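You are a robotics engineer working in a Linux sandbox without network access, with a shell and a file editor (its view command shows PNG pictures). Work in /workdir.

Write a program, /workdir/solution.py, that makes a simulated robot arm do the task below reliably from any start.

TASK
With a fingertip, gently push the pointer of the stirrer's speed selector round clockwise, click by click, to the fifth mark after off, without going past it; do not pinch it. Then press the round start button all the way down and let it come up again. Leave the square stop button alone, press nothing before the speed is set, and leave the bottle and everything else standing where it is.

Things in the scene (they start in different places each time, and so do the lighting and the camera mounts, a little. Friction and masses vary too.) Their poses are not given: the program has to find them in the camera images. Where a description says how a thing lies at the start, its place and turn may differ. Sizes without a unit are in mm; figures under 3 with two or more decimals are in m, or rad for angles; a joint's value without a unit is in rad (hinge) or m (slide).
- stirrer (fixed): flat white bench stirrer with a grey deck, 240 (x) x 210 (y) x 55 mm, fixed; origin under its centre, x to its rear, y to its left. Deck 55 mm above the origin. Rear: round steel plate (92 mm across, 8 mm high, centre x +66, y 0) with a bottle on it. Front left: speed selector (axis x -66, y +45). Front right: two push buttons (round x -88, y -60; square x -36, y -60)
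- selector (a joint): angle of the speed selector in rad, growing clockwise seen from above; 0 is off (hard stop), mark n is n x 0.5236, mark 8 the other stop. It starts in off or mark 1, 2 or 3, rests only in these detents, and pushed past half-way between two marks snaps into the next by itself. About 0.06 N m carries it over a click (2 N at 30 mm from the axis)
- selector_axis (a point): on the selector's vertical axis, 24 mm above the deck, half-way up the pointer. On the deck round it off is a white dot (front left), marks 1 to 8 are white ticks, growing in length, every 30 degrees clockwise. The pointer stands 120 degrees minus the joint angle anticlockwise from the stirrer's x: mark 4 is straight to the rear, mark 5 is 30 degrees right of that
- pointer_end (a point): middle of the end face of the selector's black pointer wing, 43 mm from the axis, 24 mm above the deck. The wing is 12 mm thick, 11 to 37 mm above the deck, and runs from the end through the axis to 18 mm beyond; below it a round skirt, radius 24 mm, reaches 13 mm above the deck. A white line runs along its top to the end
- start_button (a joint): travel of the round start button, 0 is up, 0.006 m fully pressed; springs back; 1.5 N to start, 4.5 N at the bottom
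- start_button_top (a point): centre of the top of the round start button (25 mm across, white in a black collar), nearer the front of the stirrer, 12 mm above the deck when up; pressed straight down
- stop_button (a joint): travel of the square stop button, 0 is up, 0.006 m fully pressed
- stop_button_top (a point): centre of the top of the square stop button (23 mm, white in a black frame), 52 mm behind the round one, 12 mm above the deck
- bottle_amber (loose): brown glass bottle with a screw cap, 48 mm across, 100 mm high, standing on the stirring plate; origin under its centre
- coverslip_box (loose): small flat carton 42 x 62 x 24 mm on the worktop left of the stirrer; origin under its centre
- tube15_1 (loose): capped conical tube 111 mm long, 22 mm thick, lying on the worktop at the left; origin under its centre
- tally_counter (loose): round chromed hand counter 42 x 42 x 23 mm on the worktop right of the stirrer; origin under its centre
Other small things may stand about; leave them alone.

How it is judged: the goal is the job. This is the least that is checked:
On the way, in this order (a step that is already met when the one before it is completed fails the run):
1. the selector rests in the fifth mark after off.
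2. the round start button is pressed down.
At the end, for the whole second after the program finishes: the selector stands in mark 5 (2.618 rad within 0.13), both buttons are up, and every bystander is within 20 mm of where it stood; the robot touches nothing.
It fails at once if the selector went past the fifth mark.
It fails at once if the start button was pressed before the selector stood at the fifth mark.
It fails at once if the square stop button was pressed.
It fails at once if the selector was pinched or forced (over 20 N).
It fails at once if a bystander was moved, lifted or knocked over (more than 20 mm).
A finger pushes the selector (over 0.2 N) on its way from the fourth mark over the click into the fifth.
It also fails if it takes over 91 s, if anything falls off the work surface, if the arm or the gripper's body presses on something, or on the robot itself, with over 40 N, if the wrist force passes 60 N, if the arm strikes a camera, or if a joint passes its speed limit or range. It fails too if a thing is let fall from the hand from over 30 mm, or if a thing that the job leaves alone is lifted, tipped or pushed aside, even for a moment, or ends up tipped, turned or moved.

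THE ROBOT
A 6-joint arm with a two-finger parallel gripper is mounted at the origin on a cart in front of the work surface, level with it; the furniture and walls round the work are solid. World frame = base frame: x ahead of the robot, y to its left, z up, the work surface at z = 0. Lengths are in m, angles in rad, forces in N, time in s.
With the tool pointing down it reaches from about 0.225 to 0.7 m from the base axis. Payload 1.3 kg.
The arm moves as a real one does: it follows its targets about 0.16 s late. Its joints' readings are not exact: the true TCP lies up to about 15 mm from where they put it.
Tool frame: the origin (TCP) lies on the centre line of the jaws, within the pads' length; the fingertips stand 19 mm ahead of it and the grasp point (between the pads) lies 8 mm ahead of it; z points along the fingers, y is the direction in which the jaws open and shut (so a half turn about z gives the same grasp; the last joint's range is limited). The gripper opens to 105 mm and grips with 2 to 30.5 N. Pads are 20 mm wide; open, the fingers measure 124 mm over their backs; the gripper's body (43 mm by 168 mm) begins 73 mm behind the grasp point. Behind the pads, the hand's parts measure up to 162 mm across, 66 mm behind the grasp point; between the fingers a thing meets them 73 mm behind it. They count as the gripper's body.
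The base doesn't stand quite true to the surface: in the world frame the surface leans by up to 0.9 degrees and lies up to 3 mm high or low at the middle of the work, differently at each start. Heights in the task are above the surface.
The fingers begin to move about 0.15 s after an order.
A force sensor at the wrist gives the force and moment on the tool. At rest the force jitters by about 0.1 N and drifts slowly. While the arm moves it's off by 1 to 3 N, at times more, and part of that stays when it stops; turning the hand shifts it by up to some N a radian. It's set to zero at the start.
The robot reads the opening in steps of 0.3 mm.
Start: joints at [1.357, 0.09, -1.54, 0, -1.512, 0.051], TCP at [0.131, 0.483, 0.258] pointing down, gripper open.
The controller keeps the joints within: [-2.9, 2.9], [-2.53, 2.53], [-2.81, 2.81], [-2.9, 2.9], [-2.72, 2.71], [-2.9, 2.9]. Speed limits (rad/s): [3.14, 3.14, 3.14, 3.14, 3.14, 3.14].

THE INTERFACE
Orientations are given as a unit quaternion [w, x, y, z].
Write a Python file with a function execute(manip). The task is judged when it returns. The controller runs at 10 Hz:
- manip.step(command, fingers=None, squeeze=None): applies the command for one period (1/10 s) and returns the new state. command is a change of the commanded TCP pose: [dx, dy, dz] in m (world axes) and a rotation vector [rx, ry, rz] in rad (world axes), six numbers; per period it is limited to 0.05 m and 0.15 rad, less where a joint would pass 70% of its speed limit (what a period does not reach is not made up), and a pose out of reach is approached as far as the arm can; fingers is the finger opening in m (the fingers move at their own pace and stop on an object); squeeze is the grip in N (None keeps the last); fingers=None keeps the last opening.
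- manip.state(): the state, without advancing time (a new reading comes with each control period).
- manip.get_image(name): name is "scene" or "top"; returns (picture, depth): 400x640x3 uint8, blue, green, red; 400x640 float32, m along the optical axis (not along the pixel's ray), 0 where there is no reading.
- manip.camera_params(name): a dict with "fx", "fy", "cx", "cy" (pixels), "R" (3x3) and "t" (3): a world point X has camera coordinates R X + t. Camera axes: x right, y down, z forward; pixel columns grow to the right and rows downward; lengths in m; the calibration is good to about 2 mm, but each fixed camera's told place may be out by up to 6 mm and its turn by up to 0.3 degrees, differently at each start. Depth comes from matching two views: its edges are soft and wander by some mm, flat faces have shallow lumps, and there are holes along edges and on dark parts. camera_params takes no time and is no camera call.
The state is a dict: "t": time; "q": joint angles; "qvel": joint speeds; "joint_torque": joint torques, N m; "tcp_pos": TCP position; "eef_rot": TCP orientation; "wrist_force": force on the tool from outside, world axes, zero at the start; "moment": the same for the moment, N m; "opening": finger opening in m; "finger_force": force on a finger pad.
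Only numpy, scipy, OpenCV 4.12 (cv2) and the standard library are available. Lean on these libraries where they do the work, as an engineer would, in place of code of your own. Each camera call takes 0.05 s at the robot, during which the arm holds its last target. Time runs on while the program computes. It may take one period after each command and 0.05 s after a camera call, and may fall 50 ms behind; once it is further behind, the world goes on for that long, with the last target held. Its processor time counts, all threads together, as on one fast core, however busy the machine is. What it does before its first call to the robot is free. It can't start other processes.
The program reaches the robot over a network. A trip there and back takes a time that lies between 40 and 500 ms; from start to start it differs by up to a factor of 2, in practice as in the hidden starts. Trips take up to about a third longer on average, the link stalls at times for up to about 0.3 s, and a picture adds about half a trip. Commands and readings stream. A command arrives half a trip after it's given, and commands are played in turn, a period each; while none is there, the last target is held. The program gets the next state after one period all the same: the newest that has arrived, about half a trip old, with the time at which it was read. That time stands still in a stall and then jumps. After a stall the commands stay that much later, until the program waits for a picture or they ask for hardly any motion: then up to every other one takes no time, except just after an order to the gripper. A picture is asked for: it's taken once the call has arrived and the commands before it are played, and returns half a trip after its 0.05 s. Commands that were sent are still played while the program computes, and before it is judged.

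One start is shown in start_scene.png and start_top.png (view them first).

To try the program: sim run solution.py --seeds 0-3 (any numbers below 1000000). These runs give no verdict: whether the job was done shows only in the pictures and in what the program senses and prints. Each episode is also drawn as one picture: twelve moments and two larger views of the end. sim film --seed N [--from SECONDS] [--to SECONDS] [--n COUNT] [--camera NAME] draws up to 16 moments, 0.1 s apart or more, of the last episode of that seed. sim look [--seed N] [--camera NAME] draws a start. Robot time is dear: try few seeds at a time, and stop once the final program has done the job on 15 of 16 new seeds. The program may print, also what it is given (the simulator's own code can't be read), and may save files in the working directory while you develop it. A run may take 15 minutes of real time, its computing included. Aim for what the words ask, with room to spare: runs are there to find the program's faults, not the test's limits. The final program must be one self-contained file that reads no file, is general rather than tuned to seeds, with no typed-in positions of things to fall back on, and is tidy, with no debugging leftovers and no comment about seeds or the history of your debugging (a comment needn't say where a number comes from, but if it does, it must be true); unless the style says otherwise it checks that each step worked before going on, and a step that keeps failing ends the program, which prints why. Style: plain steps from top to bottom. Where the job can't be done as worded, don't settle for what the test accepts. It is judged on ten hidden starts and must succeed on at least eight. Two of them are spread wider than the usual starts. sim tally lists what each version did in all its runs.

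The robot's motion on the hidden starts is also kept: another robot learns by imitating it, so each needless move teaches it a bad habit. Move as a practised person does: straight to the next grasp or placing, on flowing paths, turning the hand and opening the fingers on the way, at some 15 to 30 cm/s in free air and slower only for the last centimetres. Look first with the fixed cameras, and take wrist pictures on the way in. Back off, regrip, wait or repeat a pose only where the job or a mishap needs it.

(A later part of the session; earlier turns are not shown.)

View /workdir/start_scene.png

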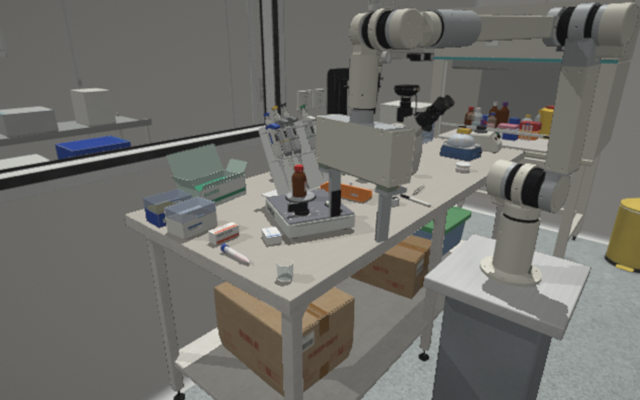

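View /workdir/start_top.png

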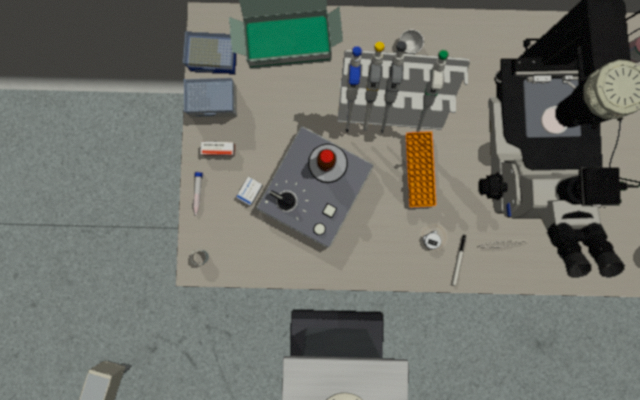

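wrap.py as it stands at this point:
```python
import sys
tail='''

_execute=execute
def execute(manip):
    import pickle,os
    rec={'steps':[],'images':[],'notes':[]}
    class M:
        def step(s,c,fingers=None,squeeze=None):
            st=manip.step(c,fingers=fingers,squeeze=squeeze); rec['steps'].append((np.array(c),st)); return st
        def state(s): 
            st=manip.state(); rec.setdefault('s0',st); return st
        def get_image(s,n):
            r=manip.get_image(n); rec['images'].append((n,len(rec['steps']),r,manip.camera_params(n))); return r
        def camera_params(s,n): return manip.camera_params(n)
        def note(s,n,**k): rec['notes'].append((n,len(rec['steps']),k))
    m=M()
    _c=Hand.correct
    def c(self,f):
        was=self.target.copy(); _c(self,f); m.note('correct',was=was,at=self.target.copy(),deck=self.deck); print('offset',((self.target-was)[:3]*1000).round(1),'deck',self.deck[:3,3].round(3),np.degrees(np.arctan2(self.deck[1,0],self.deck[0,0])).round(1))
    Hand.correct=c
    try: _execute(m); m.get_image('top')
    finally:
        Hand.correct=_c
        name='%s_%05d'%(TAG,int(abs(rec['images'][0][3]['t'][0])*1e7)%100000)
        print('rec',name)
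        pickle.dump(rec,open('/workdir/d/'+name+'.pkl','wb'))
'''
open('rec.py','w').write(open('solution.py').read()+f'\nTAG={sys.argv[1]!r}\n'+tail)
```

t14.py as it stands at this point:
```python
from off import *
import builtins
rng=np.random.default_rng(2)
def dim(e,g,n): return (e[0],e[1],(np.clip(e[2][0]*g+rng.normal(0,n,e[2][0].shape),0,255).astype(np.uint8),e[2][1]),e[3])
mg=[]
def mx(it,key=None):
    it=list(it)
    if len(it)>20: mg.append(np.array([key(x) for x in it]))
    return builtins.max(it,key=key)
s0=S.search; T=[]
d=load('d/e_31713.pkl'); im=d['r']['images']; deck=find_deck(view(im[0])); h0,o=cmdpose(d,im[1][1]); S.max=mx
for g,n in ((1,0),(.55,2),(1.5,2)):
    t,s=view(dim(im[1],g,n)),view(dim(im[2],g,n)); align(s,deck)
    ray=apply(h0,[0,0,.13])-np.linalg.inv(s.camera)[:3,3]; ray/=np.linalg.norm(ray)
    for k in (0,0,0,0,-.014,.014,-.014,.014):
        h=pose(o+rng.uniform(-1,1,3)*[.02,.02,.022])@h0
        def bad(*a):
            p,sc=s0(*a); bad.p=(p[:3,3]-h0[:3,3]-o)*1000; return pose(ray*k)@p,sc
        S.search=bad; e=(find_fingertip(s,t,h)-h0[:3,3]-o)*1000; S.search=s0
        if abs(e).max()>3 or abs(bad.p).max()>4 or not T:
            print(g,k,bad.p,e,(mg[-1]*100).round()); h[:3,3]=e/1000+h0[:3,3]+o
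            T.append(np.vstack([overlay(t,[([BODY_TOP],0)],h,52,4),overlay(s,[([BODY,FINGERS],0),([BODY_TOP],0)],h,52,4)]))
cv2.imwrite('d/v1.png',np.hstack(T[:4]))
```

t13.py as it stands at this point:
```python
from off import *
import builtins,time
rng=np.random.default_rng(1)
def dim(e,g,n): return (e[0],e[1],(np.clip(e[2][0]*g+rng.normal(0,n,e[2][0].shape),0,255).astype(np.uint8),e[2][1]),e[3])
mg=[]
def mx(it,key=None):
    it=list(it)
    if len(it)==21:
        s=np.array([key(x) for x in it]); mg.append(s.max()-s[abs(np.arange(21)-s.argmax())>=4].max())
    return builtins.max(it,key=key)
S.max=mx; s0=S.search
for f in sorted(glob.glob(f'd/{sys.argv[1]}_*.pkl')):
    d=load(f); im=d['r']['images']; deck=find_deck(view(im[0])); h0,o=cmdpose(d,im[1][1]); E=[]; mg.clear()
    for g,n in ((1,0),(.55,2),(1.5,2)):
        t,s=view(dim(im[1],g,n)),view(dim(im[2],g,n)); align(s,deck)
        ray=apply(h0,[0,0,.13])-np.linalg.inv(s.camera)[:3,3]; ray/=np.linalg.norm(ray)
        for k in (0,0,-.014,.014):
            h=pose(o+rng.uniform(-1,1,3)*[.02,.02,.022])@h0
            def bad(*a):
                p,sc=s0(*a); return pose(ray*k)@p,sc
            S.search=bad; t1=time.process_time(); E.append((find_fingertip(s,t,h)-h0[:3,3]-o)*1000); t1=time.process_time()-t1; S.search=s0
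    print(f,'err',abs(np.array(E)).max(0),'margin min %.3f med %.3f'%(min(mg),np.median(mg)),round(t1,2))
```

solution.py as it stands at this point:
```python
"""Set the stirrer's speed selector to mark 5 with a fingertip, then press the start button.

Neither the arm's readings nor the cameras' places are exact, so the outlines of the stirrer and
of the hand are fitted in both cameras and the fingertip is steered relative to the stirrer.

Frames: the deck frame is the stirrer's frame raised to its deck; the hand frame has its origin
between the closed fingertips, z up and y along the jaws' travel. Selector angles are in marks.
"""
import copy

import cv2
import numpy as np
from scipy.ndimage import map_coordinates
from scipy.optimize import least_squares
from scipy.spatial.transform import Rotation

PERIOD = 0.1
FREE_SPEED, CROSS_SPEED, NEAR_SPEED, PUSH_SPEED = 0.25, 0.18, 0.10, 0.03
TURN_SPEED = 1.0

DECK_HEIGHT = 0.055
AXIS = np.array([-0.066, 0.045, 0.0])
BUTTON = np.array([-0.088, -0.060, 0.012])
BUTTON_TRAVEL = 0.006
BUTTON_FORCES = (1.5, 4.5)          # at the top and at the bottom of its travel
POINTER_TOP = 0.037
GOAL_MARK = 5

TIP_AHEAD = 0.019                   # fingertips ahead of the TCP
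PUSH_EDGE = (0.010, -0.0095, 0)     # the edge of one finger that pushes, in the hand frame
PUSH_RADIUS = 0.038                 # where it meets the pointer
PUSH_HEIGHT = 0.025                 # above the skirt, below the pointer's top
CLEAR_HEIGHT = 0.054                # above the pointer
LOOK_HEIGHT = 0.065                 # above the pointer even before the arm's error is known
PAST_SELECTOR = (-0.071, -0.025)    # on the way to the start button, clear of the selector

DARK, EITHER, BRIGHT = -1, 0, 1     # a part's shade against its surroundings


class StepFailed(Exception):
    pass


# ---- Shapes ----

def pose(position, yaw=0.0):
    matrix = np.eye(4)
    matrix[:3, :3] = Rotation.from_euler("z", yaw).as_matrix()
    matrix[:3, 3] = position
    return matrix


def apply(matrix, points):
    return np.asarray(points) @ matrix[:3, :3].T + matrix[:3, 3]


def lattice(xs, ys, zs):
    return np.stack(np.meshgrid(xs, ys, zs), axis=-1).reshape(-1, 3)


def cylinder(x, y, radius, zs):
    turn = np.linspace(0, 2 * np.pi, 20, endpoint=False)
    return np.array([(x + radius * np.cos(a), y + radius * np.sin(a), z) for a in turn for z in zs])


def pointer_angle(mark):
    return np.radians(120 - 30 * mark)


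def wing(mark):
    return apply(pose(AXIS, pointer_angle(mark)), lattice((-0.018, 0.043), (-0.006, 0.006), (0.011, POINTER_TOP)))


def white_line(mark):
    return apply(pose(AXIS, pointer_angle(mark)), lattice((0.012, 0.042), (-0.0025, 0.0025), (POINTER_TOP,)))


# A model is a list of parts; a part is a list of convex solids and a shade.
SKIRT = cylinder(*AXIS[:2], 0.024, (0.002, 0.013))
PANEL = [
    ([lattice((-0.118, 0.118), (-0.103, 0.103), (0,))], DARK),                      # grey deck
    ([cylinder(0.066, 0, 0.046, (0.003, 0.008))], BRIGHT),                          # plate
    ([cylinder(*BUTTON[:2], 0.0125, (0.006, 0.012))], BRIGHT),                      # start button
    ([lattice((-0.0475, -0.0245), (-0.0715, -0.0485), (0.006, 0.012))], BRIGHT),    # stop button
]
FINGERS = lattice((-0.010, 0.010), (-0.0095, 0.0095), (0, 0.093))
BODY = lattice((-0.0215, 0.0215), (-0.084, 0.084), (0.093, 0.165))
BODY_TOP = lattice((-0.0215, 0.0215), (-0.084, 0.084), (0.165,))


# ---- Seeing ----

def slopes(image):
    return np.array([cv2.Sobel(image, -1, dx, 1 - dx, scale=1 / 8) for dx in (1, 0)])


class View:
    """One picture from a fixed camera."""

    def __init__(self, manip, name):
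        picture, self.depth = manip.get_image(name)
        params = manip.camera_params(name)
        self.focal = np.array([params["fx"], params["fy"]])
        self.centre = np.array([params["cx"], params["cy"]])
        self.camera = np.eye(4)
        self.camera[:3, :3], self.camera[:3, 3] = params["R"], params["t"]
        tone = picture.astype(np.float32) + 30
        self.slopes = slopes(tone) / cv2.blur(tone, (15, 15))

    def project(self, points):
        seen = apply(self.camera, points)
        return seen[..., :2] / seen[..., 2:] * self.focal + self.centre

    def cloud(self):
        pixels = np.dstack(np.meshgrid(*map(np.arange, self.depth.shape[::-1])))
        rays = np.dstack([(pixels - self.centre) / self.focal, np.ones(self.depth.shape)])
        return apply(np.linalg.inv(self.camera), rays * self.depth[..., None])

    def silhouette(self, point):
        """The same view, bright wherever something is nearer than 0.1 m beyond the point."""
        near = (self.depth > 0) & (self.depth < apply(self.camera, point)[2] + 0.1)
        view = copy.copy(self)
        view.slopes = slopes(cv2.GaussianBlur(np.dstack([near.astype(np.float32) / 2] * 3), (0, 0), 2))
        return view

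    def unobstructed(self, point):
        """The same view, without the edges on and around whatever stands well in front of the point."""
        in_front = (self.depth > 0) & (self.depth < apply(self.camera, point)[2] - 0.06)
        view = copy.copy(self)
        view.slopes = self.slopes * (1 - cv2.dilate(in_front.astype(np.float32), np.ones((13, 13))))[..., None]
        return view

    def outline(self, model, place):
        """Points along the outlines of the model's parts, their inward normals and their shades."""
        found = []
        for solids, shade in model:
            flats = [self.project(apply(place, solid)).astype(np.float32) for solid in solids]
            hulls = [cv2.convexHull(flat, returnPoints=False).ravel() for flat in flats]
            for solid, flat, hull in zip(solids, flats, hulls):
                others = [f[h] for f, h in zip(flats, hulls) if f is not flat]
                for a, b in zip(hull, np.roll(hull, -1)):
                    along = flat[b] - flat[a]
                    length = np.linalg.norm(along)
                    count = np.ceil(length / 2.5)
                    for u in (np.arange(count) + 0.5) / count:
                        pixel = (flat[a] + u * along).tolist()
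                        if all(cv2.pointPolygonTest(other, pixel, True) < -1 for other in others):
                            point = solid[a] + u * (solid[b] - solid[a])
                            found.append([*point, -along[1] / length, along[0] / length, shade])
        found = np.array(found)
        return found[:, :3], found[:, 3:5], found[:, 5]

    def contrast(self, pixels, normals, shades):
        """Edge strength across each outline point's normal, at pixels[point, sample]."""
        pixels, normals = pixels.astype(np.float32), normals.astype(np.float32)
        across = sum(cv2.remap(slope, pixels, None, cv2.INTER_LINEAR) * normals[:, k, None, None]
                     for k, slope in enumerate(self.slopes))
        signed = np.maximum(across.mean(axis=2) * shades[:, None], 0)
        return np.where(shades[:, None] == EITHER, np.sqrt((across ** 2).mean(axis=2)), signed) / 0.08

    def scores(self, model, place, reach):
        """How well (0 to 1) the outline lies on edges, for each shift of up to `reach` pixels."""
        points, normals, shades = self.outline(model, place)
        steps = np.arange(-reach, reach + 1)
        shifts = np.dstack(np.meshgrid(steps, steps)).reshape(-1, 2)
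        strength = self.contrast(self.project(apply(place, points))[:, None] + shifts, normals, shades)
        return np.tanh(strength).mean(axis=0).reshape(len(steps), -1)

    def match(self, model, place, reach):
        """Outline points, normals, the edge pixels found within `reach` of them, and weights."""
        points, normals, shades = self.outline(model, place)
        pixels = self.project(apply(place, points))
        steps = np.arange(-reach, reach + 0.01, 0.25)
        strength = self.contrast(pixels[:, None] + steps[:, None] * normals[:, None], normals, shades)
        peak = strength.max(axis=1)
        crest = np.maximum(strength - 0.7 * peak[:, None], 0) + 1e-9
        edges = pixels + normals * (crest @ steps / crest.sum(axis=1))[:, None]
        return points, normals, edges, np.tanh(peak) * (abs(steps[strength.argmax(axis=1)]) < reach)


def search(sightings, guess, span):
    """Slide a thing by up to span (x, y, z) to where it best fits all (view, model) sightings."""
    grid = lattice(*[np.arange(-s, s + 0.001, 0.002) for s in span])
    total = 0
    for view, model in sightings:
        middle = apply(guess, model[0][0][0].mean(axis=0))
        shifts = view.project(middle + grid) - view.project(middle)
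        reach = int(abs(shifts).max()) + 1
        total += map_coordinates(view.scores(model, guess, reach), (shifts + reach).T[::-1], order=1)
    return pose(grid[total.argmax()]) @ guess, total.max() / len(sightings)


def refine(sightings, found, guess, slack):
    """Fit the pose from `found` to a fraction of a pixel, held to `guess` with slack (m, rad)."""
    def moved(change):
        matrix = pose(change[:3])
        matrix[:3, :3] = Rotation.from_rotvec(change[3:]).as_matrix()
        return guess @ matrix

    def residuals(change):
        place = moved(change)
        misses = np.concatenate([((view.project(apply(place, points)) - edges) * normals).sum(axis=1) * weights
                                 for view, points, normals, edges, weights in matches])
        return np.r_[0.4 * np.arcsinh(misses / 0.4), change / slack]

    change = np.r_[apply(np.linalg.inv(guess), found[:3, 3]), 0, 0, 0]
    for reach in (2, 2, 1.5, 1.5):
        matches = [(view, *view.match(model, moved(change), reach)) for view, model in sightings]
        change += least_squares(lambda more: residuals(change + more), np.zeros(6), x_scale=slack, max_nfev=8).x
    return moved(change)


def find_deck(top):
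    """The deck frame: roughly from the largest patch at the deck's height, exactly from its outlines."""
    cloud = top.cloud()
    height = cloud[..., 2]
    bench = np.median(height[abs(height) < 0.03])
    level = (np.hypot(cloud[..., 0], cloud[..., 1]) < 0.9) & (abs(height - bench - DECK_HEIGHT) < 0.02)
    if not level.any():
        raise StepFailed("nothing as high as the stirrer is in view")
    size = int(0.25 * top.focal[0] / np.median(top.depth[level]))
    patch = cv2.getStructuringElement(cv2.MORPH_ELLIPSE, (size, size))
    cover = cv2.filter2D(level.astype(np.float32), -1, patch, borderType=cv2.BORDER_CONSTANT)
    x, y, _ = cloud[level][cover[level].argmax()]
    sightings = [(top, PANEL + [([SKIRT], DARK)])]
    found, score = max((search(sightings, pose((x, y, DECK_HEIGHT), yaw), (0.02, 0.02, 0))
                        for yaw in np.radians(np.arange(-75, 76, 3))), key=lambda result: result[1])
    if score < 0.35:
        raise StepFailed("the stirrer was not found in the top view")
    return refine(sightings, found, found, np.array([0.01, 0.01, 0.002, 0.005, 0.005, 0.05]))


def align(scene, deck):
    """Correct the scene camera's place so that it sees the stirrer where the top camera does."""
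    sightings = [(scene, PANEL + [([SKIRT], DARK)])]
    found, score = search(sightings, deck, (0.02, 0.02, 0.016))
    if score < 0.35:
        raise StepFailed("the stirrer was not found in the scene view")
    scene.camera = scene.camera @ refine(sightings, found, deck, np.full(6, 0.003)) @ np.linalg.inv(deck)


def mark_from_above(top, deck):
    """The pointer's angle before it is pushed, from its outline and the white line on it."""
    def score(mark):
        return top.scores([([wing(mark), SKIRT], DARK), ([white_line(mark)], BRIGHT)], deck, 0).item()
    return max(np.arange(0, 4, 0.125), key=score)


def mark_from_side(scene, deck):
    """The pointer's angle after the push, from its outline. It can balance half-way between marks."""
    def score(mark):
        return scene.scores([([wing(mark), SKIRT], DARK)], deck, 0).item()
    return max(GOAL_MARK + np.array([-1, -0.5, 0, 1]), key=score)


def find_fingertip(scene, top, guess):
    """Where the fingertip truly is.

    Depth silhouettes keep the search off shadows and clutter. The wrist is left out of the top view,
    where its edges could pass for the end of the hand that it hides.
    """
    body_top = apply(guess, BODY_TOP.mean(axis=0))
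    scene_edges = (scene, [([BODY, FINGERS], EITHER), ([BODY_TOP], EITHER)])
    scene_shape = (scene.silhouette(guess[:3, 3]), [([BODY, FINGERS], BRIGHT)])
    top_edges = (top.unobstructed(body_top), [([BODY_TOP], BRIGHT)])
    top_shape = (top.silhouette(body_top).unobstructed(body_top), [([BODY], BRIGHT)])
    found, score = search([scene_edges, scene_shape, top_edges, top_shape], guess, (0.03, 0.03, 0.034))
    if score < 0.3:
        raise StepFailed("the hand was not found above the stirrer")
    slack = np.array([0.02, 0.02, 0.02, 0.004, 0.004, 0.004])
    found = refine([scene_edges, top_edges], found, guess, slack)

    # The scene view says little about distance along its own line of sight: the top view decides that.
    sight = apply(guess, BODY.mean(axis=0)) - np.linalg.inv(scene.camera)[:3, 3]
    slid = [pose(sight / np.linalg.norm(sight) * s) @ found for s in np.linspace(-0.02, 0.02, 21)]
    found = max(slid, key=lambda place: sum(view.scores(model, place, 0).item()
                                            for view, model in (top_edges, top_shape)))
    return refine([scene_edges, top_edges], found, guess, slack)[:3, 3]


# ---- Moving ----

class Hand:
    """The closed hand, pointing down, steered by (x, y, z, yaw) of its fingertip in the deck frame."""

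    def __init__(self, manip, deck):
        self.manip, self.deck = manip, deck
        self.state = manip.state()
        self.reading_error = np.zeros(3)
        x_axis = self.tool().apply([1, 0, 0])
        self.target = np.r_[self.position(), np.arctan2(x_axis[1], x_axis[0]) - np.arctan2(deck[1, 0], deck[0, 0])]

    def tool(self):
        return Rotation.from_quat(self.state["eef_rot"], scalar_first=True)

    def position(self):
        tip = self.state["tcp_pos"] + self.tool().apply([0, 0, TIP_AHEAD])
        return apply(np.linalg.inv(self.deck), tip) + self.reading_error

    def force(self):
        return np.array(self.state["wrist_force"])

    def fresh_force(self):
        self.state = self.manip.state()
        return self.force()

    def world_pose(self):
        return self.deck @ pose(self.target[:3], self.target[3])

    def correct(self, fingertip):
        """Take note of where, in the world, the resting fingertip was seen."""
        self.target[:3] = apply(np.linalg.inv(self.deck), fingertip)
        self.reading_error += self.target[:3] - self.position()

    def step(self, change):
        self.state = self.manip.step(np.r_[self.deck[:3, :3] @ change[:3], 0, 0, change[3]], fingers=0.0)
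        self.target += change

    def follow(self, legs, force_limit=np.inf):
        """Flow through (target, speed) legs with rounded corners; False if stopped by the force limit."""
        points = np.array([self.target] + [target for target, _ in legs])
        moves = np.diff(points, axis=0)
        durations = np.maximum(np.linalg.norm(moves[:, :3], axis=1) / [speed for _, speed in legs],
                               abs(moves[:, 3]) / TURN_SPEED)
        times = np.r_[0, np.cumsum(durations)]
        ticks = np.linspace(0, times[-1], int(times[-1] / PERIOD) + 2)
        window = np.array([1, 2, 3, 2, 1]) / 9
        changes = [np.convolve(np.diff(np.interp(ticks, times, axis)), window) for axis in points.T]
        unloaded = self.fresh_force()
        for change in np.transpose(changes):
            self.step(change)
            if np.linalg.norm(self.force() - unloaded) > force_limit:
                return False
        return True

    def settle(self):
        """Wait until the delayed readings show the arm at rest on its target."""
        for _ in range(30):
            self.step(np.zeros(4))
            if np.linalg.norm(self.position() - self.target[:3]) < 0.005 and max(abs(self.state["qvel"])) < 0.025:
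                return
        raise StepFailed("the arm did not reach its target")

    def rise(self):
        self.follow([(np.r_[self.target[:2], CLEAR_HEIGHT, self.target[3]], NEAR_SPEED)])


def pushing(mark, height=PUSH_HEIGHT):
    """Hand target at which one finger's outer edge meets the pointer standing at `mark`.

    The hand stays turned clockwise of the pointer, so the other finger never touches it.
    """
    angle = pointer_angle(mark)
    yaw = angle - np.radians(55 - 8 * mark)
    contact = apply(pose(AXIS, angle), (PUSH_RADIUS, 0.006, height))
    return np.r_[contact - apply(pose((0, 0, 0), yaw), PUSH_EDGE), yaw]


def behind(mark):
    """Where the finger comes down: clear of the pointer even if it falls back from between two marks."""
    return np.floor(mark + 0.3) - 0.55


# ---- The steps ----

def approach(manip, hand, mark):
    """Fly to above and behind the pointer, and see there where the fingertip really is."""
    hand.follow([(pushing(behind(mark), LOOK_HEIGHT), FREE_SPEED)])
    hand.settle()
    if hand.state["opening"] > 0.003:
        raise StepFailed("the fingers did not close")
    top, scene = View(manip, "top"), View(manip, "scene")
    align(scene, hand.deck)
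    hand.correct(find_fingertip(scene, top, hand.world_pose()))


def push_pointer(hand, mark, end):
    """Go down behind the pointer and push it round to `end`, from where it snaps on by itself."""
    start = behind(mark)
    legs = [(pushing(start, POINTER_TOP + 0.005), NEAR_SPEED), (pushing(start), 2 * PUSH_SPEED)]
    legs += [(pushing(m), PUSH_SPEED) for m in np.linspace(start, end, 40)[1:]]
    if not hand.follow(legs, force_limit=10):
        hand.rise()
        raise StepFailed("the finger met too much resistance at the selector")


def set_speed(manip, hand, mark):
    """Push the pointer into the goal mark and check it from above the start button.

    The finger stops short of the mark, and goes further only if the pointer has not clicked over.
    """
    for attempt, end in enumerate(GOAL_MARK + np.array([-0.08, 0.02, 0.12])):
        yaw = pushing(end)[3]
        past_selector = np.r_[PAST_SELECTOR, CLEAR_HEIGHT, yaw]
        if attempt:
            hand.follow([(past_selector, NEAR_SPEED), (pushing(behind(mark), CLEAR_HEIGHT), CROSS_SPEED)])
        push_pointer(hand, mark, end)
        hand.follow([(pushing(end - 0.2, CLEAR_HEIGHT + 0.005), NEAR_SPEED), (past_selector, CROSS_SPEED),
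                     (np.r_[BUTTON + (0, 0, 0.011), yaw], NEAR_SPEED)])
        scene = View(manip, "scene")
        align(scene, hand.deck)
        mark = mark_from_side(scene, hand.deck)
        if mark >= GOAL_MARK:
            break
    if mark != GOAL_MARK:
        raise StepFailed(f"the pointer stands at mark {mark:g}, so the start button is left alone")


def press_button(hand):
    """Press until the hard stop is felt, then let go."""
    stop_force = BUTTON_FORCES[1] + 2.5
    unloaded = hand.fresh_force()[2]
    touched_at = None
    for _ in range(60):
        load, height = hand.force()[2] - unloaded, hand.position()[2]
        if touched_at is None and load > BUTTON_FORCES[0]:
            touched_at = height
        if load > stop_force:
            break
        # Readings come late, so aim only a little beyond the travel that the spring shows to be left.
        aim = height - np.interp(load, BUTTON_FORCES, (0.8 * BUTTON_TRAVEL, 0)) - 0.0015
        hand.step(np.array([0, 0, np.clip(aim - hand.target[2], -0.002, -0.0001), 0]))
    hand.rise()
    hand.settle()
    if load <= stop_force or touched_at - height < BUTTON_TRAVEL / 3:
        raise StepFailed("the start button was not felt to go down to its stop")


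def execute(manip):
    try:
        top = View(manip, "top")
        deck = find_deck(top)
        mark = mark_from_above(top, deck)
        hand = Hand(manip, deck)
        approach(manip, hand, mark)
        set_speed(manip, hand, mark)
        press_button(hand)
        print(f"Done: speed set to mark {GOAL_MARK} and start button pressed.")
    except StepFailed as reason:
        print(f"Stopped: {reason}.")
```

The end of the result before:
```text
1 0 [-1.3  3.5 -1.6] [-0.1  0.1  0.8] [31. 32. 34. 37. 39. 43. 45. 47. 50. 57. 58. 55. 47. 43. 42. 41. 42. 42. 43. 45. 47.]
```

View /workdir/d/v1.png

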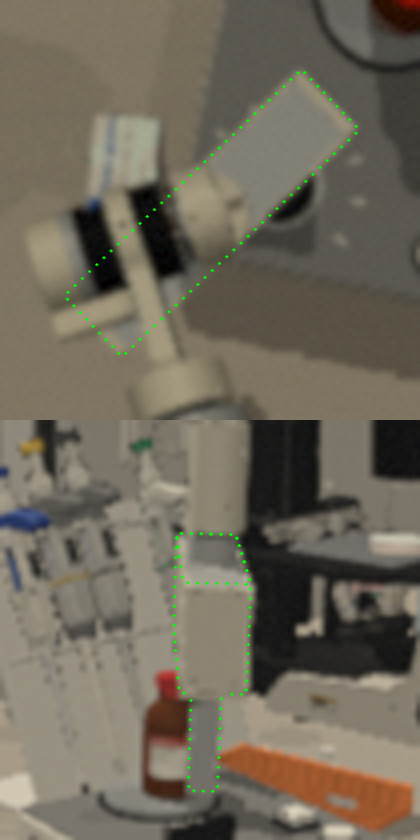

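```bash
cd /workdir; sed -i 's/for k in (0,0,0,0,-.014,.014,-.014,.014)/for k in (0,-.014,.014)*20/' t14.py; echo narrow; python3 t14.py | cut -c1-200; sed -i 's/np.linspace(-0.02, 0.02, 21)/np.linspace(-0.03, 0.03, 31)/' solution.py; echo wide; python3 t14.py | cut -c1-120; sed -i 's/len(it)==21/len(it)==31/; s/np.arange(21)/np.arange(31)/' t13.py; python3 t13.py '[b-e]'
```

```text
narrow
1 0 [-1.3  3.5 -1.6] [-0.1  0.1  0.8] [31. 32. 34. 37. 39. 43. 45. 47. 50. 57. 58. 55. 47. 43. 42. 41. 42. 42. 43. 45. 47.]
1 0.014 [ 0.8 -0.3 -1.8] [-17.5  20.3   5.5] [12. 13. 15. 16. 17. 18. 19. 21. 21. 23. 24. 24. 27. 28. 29. 31. 33. 35. 39. 41. 44.]
1 -0.014 [ 0.4 -0.1 -1.9] [-15.7  18.2   5.1] [14. 15. 16. 17. 18. 20. 21. 22. 24. 24. 25. 28. 28. 29. 32. 33. 36. 40. 41. 44. 45.]
1 0.014 [-0.8  1.5  0.6] [-15.9  18.4   5.1] [13. 14. 16. 17. 18. 19. 21. 21. 23. 24. 24. 27. 28. 29. 31. 33. 35. 39. 41. 44. 45.]
1 -0.014 [-0.3  2.6  1.6] [-18.6  21.7   5.9] [12. 14. 16. 16. 18. 19. 20. 22. 22. 24. 25. 26. 27. 28. 29. 31. 33. 35. 38. 42. 43.]
1 -0.014 [ 0.8  0.2 -1.1] [-15.7  18.2   5.1] [14. 15. 16. 17. 18. 19. 21. 22. 23. 24. 25. 27. 28. 29. 31. 33. 36. 40. 42. 44. 45.]
0.55 0.014 [-0.6  1.9  1.1] [-16.6  19.1   5.1] [13. 14. 15. 17. 18. 19. 20. 21. 22. 24. 24. 26. 27. 28. 29. 31. 33. 37. 40. 42. 44.]
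0.55 0.014 [ 1.7  0.5 -0.7] [-16.   18.5   5. ] [14. 14. 16. 17. 18. 19. 21. 21. 22. 24. 24. 27. 28. 28. 31. 32. 35. 39. 40. 43. 44.]
1.5 -0.014 [-1.1  2.1  0.2] [-16.1  18.5   5.5] [15. 16. 17. 19. 19. 21. 22. 23. 25. 25. 27. 28. 29. 31. 32. 35. 37. 41. 43. 45. 47.]
wide
1 0 [-1.3  3.5 -1.6] [-0.1  0.1  0.8] [24. 25. 27. 28. 29. 31. 32. 34. 37. 39. 43. 45. 47. 50. 57. 58. 55. 47. 43. 42. 4
d/b_21432.pkl err [0.1 0.1 2.2] margin min 0.194 med 0.250 0.15
d/b_46790.pkl err [0.4 0.5 1.1] margin min 0.051 med 0.115 0.16
d/b_47286.pkl err [0.5 0.4 1.6] margin min 0.076 med 0.111 0.17
d/b_81426.pkl err [0.3 0.1 1.4] margin min 0.137 med 0.143 0.15
d/c_00063.pkl err [0.3 0.3 1.6] margin min 0.406 med 0.441 0.16
d/c_08881.pkl err [0.4 0.2 2.2] margin min 0.153 med 0.186 0.15
d/c_55639.pkl err [0.2 0.3 1.9] margin min 0.208 med 0.279 0.15
d/c_83502.pkl err [0.3 0.4 1.4] margin min 0.047 med 0.114 0.16
d/d_07244.pkl err [0.2 0.2 1.7] margin min 0.103 med 0.134 0.15
d/d_47300.pkl err [0.8 0.1 4.1] margin min 0.130 med 0.175 0.15
d/d_70314.pkl err [0.5 0.7 1.5] margin min 0.013 med 0.118 0.19
d/d_84776.pkl err [0.1 0.1 1.5] margin min 0.226 med 0.253 0.15
d/e_14550.pkl err [0.1 0.2 0.4] margin min 0.196 med 0.213 0.15
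d/e_31713.pkl err [0.2 0.2 1.2] margin min 0.096 med 0.120 0.15
d/e_37664.pkl err [0.1 0.  0.1] margin min 0.241 med 0.276 0.16
d/e_55931.pkl err [0.2 0.1 0.9] margin min 0.107 med 0.117 0.14
d/e_66499.pkl err [0.3 0.5 0.5] margin min 0.285 med 0.297 0.16
d/e_67979.pkl err [0.3 0.2 0.8] margin min 0.083 med 0.145 0.15
d/e_76696.pkl err [0.1 0.2 1. ] margin min 0.377 med 0.403 0.17
d/e_82127.pkl err [0.1 0.3 0.1] margin min 0.230 med 0.354 0.16
```

```bash
cd /workdir; python3 - <<'E'
s=open('solution.py').read()
s=s.replace("""    slack = np.array([0.02, 0.02, 0.02, 0.004, 0.004, 0.004])
    found = refine([scene_edges, top_edges], found, guess, slack)
""","""    found = refine([scene_edges, top_edges], found, found, np.repeat([0.002, 0.004], 3))
""").replace("found, guess, slack)[:3, 3]","found, found, np.repeat([0.005, 0.004], 3))[:3, 3]")
s=s.replace("""    slid = [pose(sight / np.linalg.norm(sight) * s) @ found for""","""    slid = [pose(sight / np.linalg.norm(sight) * s) @ found for""")
open('solution.py','w').write(s)
E
python3 t13.py '[b-e]'; python3 t14.py | cut -c1-80
```

```text
d/b_21432.pkl err [0.2 0.2 2.3] margin min 0.185 med 0.241 0.14
d/b_46790.pkl err [0.6 0.8 1.2] margin min 0.059 med 0.131 0.15
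d/b_47286.pkl err [0.7 0.6 1.8] margin min 0.081 med 0.110 0.15
d/b_81426.pkl err [0.8 0.3 1.5] margin min 0.103 med 0.138 0.14
d/c_00063.pkl err [0.5 0.2 1.6] margin min 0.407 med 0.434 0.16
d/c_08881.pkl err [0.4 0.5 2.2] margin min 0.148 med 0.188 0.15
d/c_55639.pkl err [0.6 0.1 1.9] margin min 0.189 med 0.272 0.16
d/c_83502.pkl err [0.5 0.7 1.4] margin min 0.007 med 0.107 0.16
d/d_07244.pkl err [0.8 0.5 1.6] margin min 0.094 med 0.129 0.15
d/d_47300.pkl err [0.8 0.4 4.1] margin min 0.125 med 0.177 0.15
d/d_70314.pkl err [1.  1.1 1.5] margin min 0.011 med 0.101 0.18
d/d_84776.pkl err [0.2 0.1 1.6] margin min 0.234 med 0.258 0.16
d/e_14550.pkl err [0.1 0.4 0.4] margin min 0.196 med 0.223 0.16
d/e_31713.pkl err [0.3 0.3 0.3] margin min 0.085 med 0.115 0.15
d/e_37664.pkl err [0.4 0.2 0.1] margin min 0.250 med 0.281 0.17
d/e_55931.pkl err [0.7 0.3 1. ] margin min 0.104 med 0.117 0.15
d/e_66499.pkl err [0.5 0.4 0.5] margin min 0.269 med 0.306 0.16
d/e_67979.pkl err [1.  0.7 0.9] margin min 0.093 med 0.150 0.15
d/e_76696.pkl err [0.3 0.2 1. ] margin min 0.312 med 0.399 0.17
d/e_82127.pkl err [0.4 0.4 0.2] margin min 0.289 med 0.355 0.16
1 0 [-1.3  3.5 -1.6] [ 0.1  0.1 -0.1] [24. 25. 26. 28. 29. 30. 32. 33. 36. 38. 4
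```

```bash
cd /workdir; awk 'length>120' solution.py; md5sum solution.py; python3 wrap.py f; sim run rec.py --seeds 2000-2007 | grep -v "drawn\|printed"; python3 pl.py f; cp d/v0.png d/v2.png
```

View /workdir/d/v2.png

```text
9c66c1fce1c48269bac86dab1f6c71ef  solution.py
seed 2000: ran (15.08 s, 0.74 s of it while the program computed)
  peaks (forces smoothed over 0.04 s; joint_speed as a share of its limit): {'wrist_N': 14.6, 'joint_speed': 0.17}
    offset [2.7 7.8 8.3] deck [0.537 0.122 0.056] 2.0
    Done: speed set to mark 5 and start button pressed.
    rec f_42251
seed 2001: ran (16.12 s, 0.69 s of it while the program computed)
  peaks (forces smoothed over 0.04 s; joint_speed as a share of its limit): {'wrist_N': 14.42, 'joint_speed': 0.2}
    offset [5.8 8.4 8.5] deck [0.535 0.052 0.055] 22.7
    Done: speed set to mark 5 and start button pressed.
    rec f_97535
seed 2002: ran (14.8 s, 0.76 s of it while the program computed)
  peaks (forces smoothed over 0.04 s; joint_speed as a share of its limit): {'wrist_N': 13.93, 'joint_speed': 0.18}
    offset [-3.  11.1  5.8] deck [0.589 0.12  0.053] -29.7
    Done: speed set to mark 5 and start button pressed.
    rec f_38447
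seed 2003: ran (14.34 s, 0.7 s of it while the program computed)
  peaks (forces smoothed over 0.04 s; joint_speed as a share of its limit): {'wrist_N': 10.49, 'joint_speed': 0.17}
    offset [-2.1  5.4 12.1] deck [0.581 0.238 0.055] 18.1
    Done: speed set to mark 5 and start button pressed.
    rec f_22906
seed 2004: ran (16.42 s, 0.72 s of it while the program computed)
  peaks (forces smoothed over 0.04 s; joint_speed as a share of its limit): {'wrist_N': 12.62, 'joint_speed': 0.18}
    offset [1.1 6.2 4.1] deck [0.546 0.136 0.055] -2.3
    Done: speed set to mark 5 and start button pressed.
    rec f_93723
seed 2005: ran (18.03 s, 0.79 s of it while the program computed)
  peaks (forces smoothed over 0.04 s; joint_speed as a share of its limit): {'wrist_N': 14.96, 'joint_speed': 0.21}
    offset [5.2 5.9 9. ] deck [0.507 0.196 0.056] 7.9
    Done: speed set to mark 5 and start button pressed.
    rec f_65126
seed 2006: ran (15.42 s, 0.76 s of it while the program computed)
  peaks (forces smoothed over 0.04 s; joint_speed as a share of its limit): {'wrist_N': 11.87, 'joint_speed': 0.17}
    offset [10.2  1.7 13.7] deck [0.522 0.195 0.056] 16.8
    Done: speed set to mark 5 and start button pressed.
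    rec f_12623
seed 2007: ran (15.26 s, 0.75 s of it while the program computed)
  peaks (forces smoothed over 0.04 s; joint_speed as a share of its limit): {'wrist_N': 14.39, 'joint_speed': 0.17}
    offset [3.  4.6 8.2] deck [0.556 0.199 0.056] 14.7
    Done: speed set to mark 5 and start button pressed.
    rec f_53892
8 run
```

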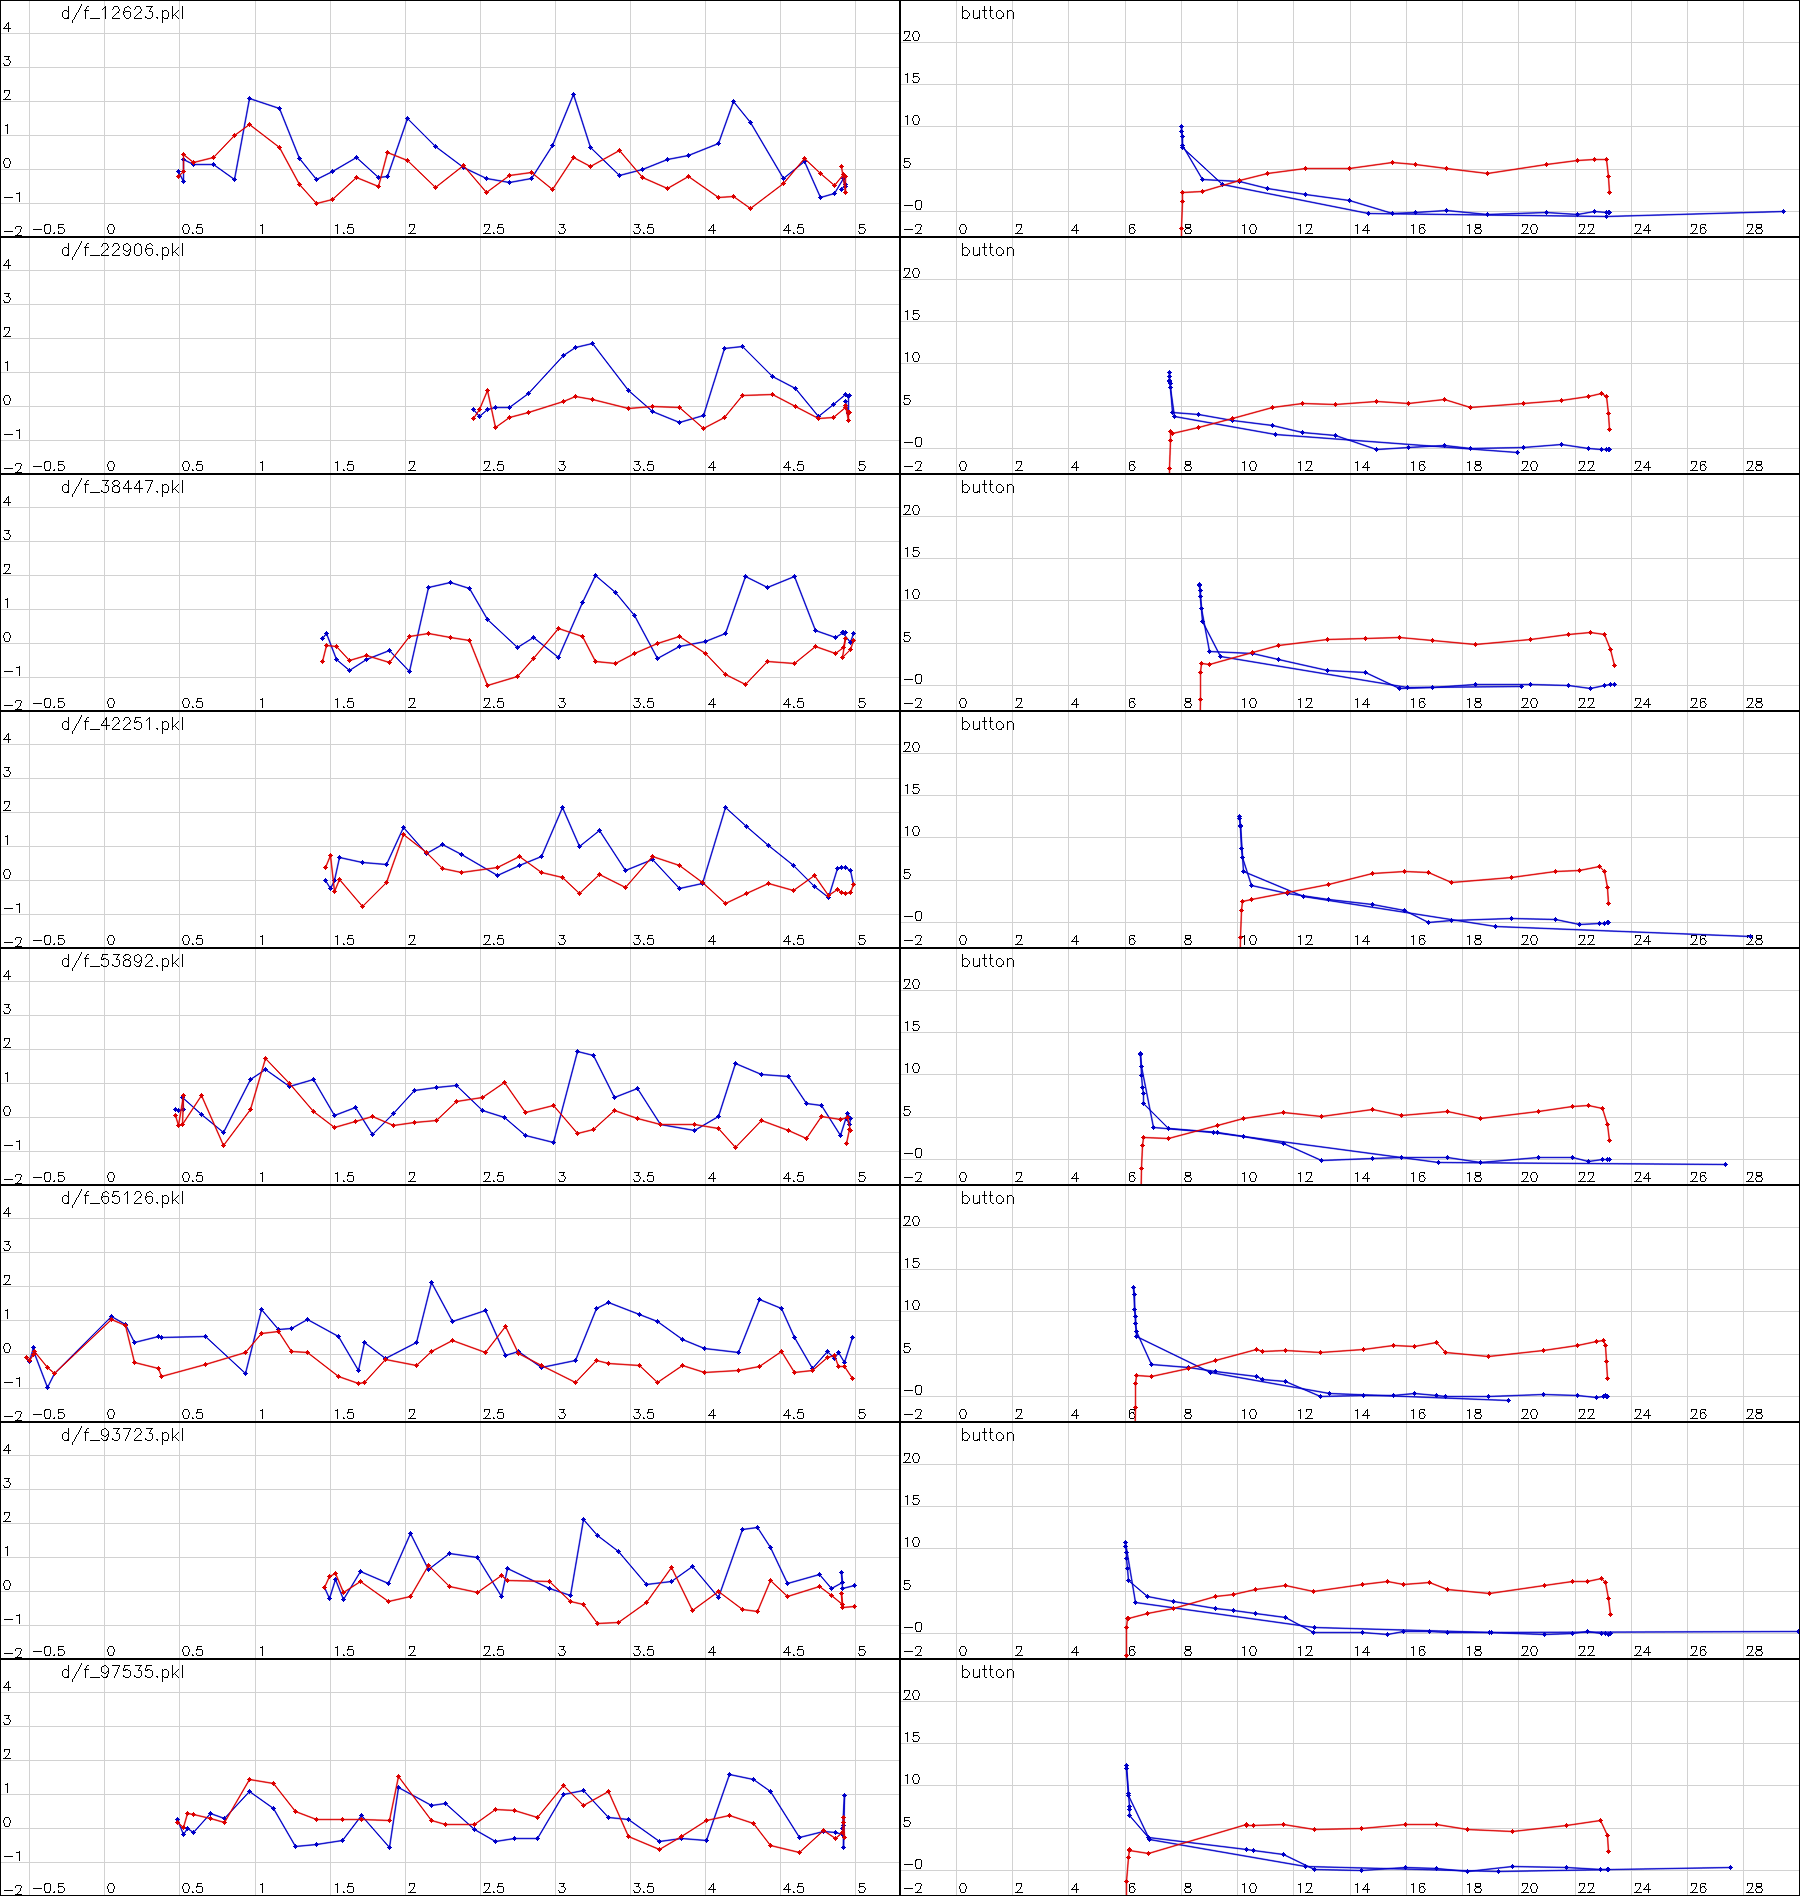

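```bash
cd /workdir; sim run solution.py --seeds 2008-2015 | grep -v "drawn\|printed"; python3 - <<'E'
import cv2,glob,numpy as np
T=[]
for s in range(2000,2016):
    a=cv2.imread(sorted(glob.glob(f'pics/film_*_{s}.png'))[-1])
    t=cv2.resize(a[785:1005,175:395],None,fx=2.1,fy=2.1,interpolation=cv2.INTER_CUBIC)
    cv2.putText(t,str(s),(4,18),0,.6,(0,0,255),2); T.append(t)
cv2.imwrite('d/v0.png',np.vstack([np.hstack(T[i:i+4]) for i in range(0,16,4)]))
E
sim tally | tail -2; md5sum solution.py
```

View /workdir/d/v0.png

```text
seed 2008: ran (17.02 s, 0.72 s of it while the program computed)
  peaks (forces smoothed over 0.04 s; joint_speed as a share of its limit): {'wrist_N': 12.78, 'joint_speed': 0.17}
    Done: speed set to mark 5 and start button pressed.
seed 2009: ran (15.47 s, 0.73 s of it while the program computed)
  peaks (forces smoothed over 0.04 s; joint_speed as a share of its limit): {'wrist_N': 13.13, 'joint_speed': 0.18}
    Done: speed set to mark 5 and start button pressed.
seed 2010: ran (14.67 s, 0.74 s of it while the program computed)
  peaks (forces smoothed over 0.04 s; joint_speed as a share of its limit): {'wrist_N': 12.95, 'joint_speed': 0.17}
    Done: speed set to mark 5 and start button pressed.
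seed 2011: ran (16.57 s, 0.68 s of it while the program computed)
  peaks (forces smoothed over 0.04 s; joint_speed as a share of its limit): {'wrist_N': 14.09, 'joint_speed': 0.19}
    Done: speed set to mark 5 and start button pressed.
seed 2012: ran (15.7 s, 0.72 s of it while the program computed)
  peaks (forces smoothed over 0.04 s; joint_speed as a share of its limit): {'wrist_N': 14.55, 'joint_speed': 0.17}
    Done: speed set to mark 5 and start button pressed.
seed 2013: ran (14.76 s, 0.7 s of it while the program computed)
  peaks (forces smoothed over 0.04 s; joint_speed as a share of its limit): {'wrist_N': 11.1, 'joint_speed': 0.17}
    Done: speed set to mark 5 and start button pressed.
seed 2014: ran (15.21 s, 0.72 s of it while the program computed)
  peaks (forces smoothed over 0.04 s; joint_speed as a share of its limit): {'wrist_N': 11.05, 'joint_speed': 0.17}
    Done: speed set to mark 5 and start button pressed.
seed 2015: ran (15.31 s, 0.72 s of it while the program computed)
  peaks (forces smoothed over 0.04 s; joint_speed as a share of its limit): {'wrist_N': 12.04, 'joint_speed': 0.19}
    Done: speed set to mark 5 and start button pressed.
8 run
version 10, rec.py: 8 runs, on seeds 2000-2007; peak wrist force 15 N, highest fall 0 mm, largest shift of a thing to be left alone 0 mm
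version 11, solution.py as it stands: 8 runs, on seeds 2008-2015; peak wrist force 15 N, highest fall 0 mm, largest shift of a thing to be left alone 0 mm
9c66c1fce1c48269bac86dab1f6c71ef  solution.py
```

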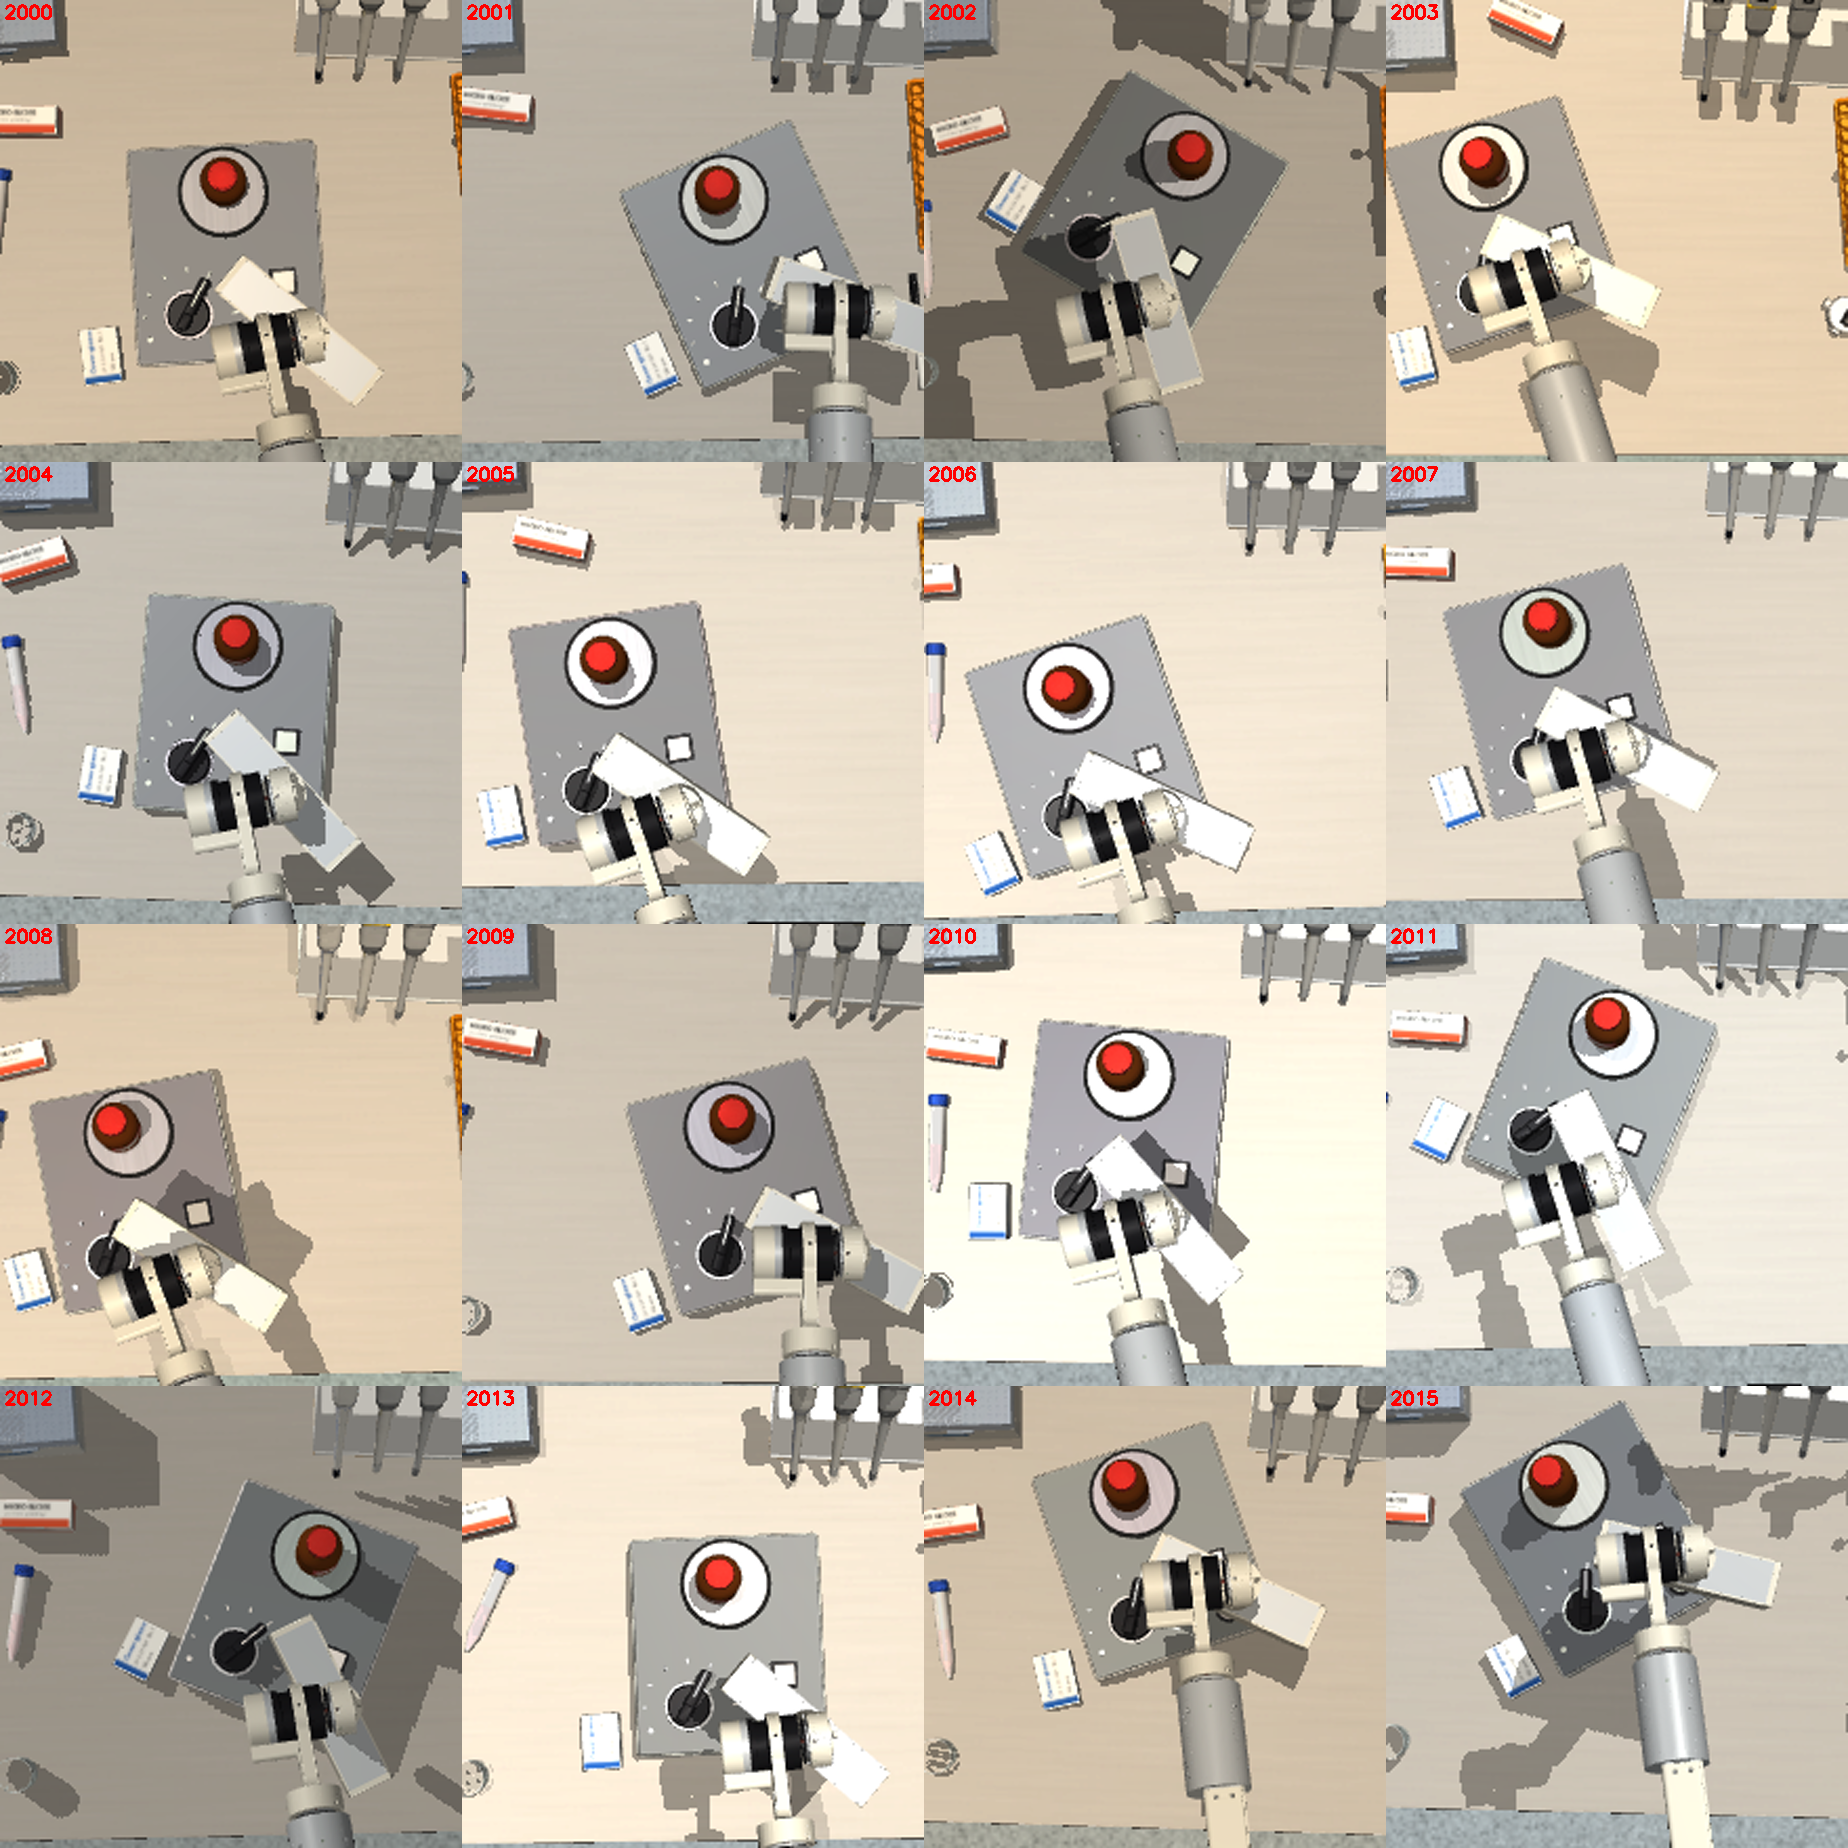

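```bash
cd /workdir; mkdir -p dev; for f in *.py; do [ $f = solution.py ] || mv $f dev/; done; mv d dev/; rm -rf __pycache__; ls; md5sum solution.py
```

```text
dev
pics
solution.py
start_scene.png
start_top.png
9c66c1fce1c48269bac86dab1f6c71ef  solution.py
```

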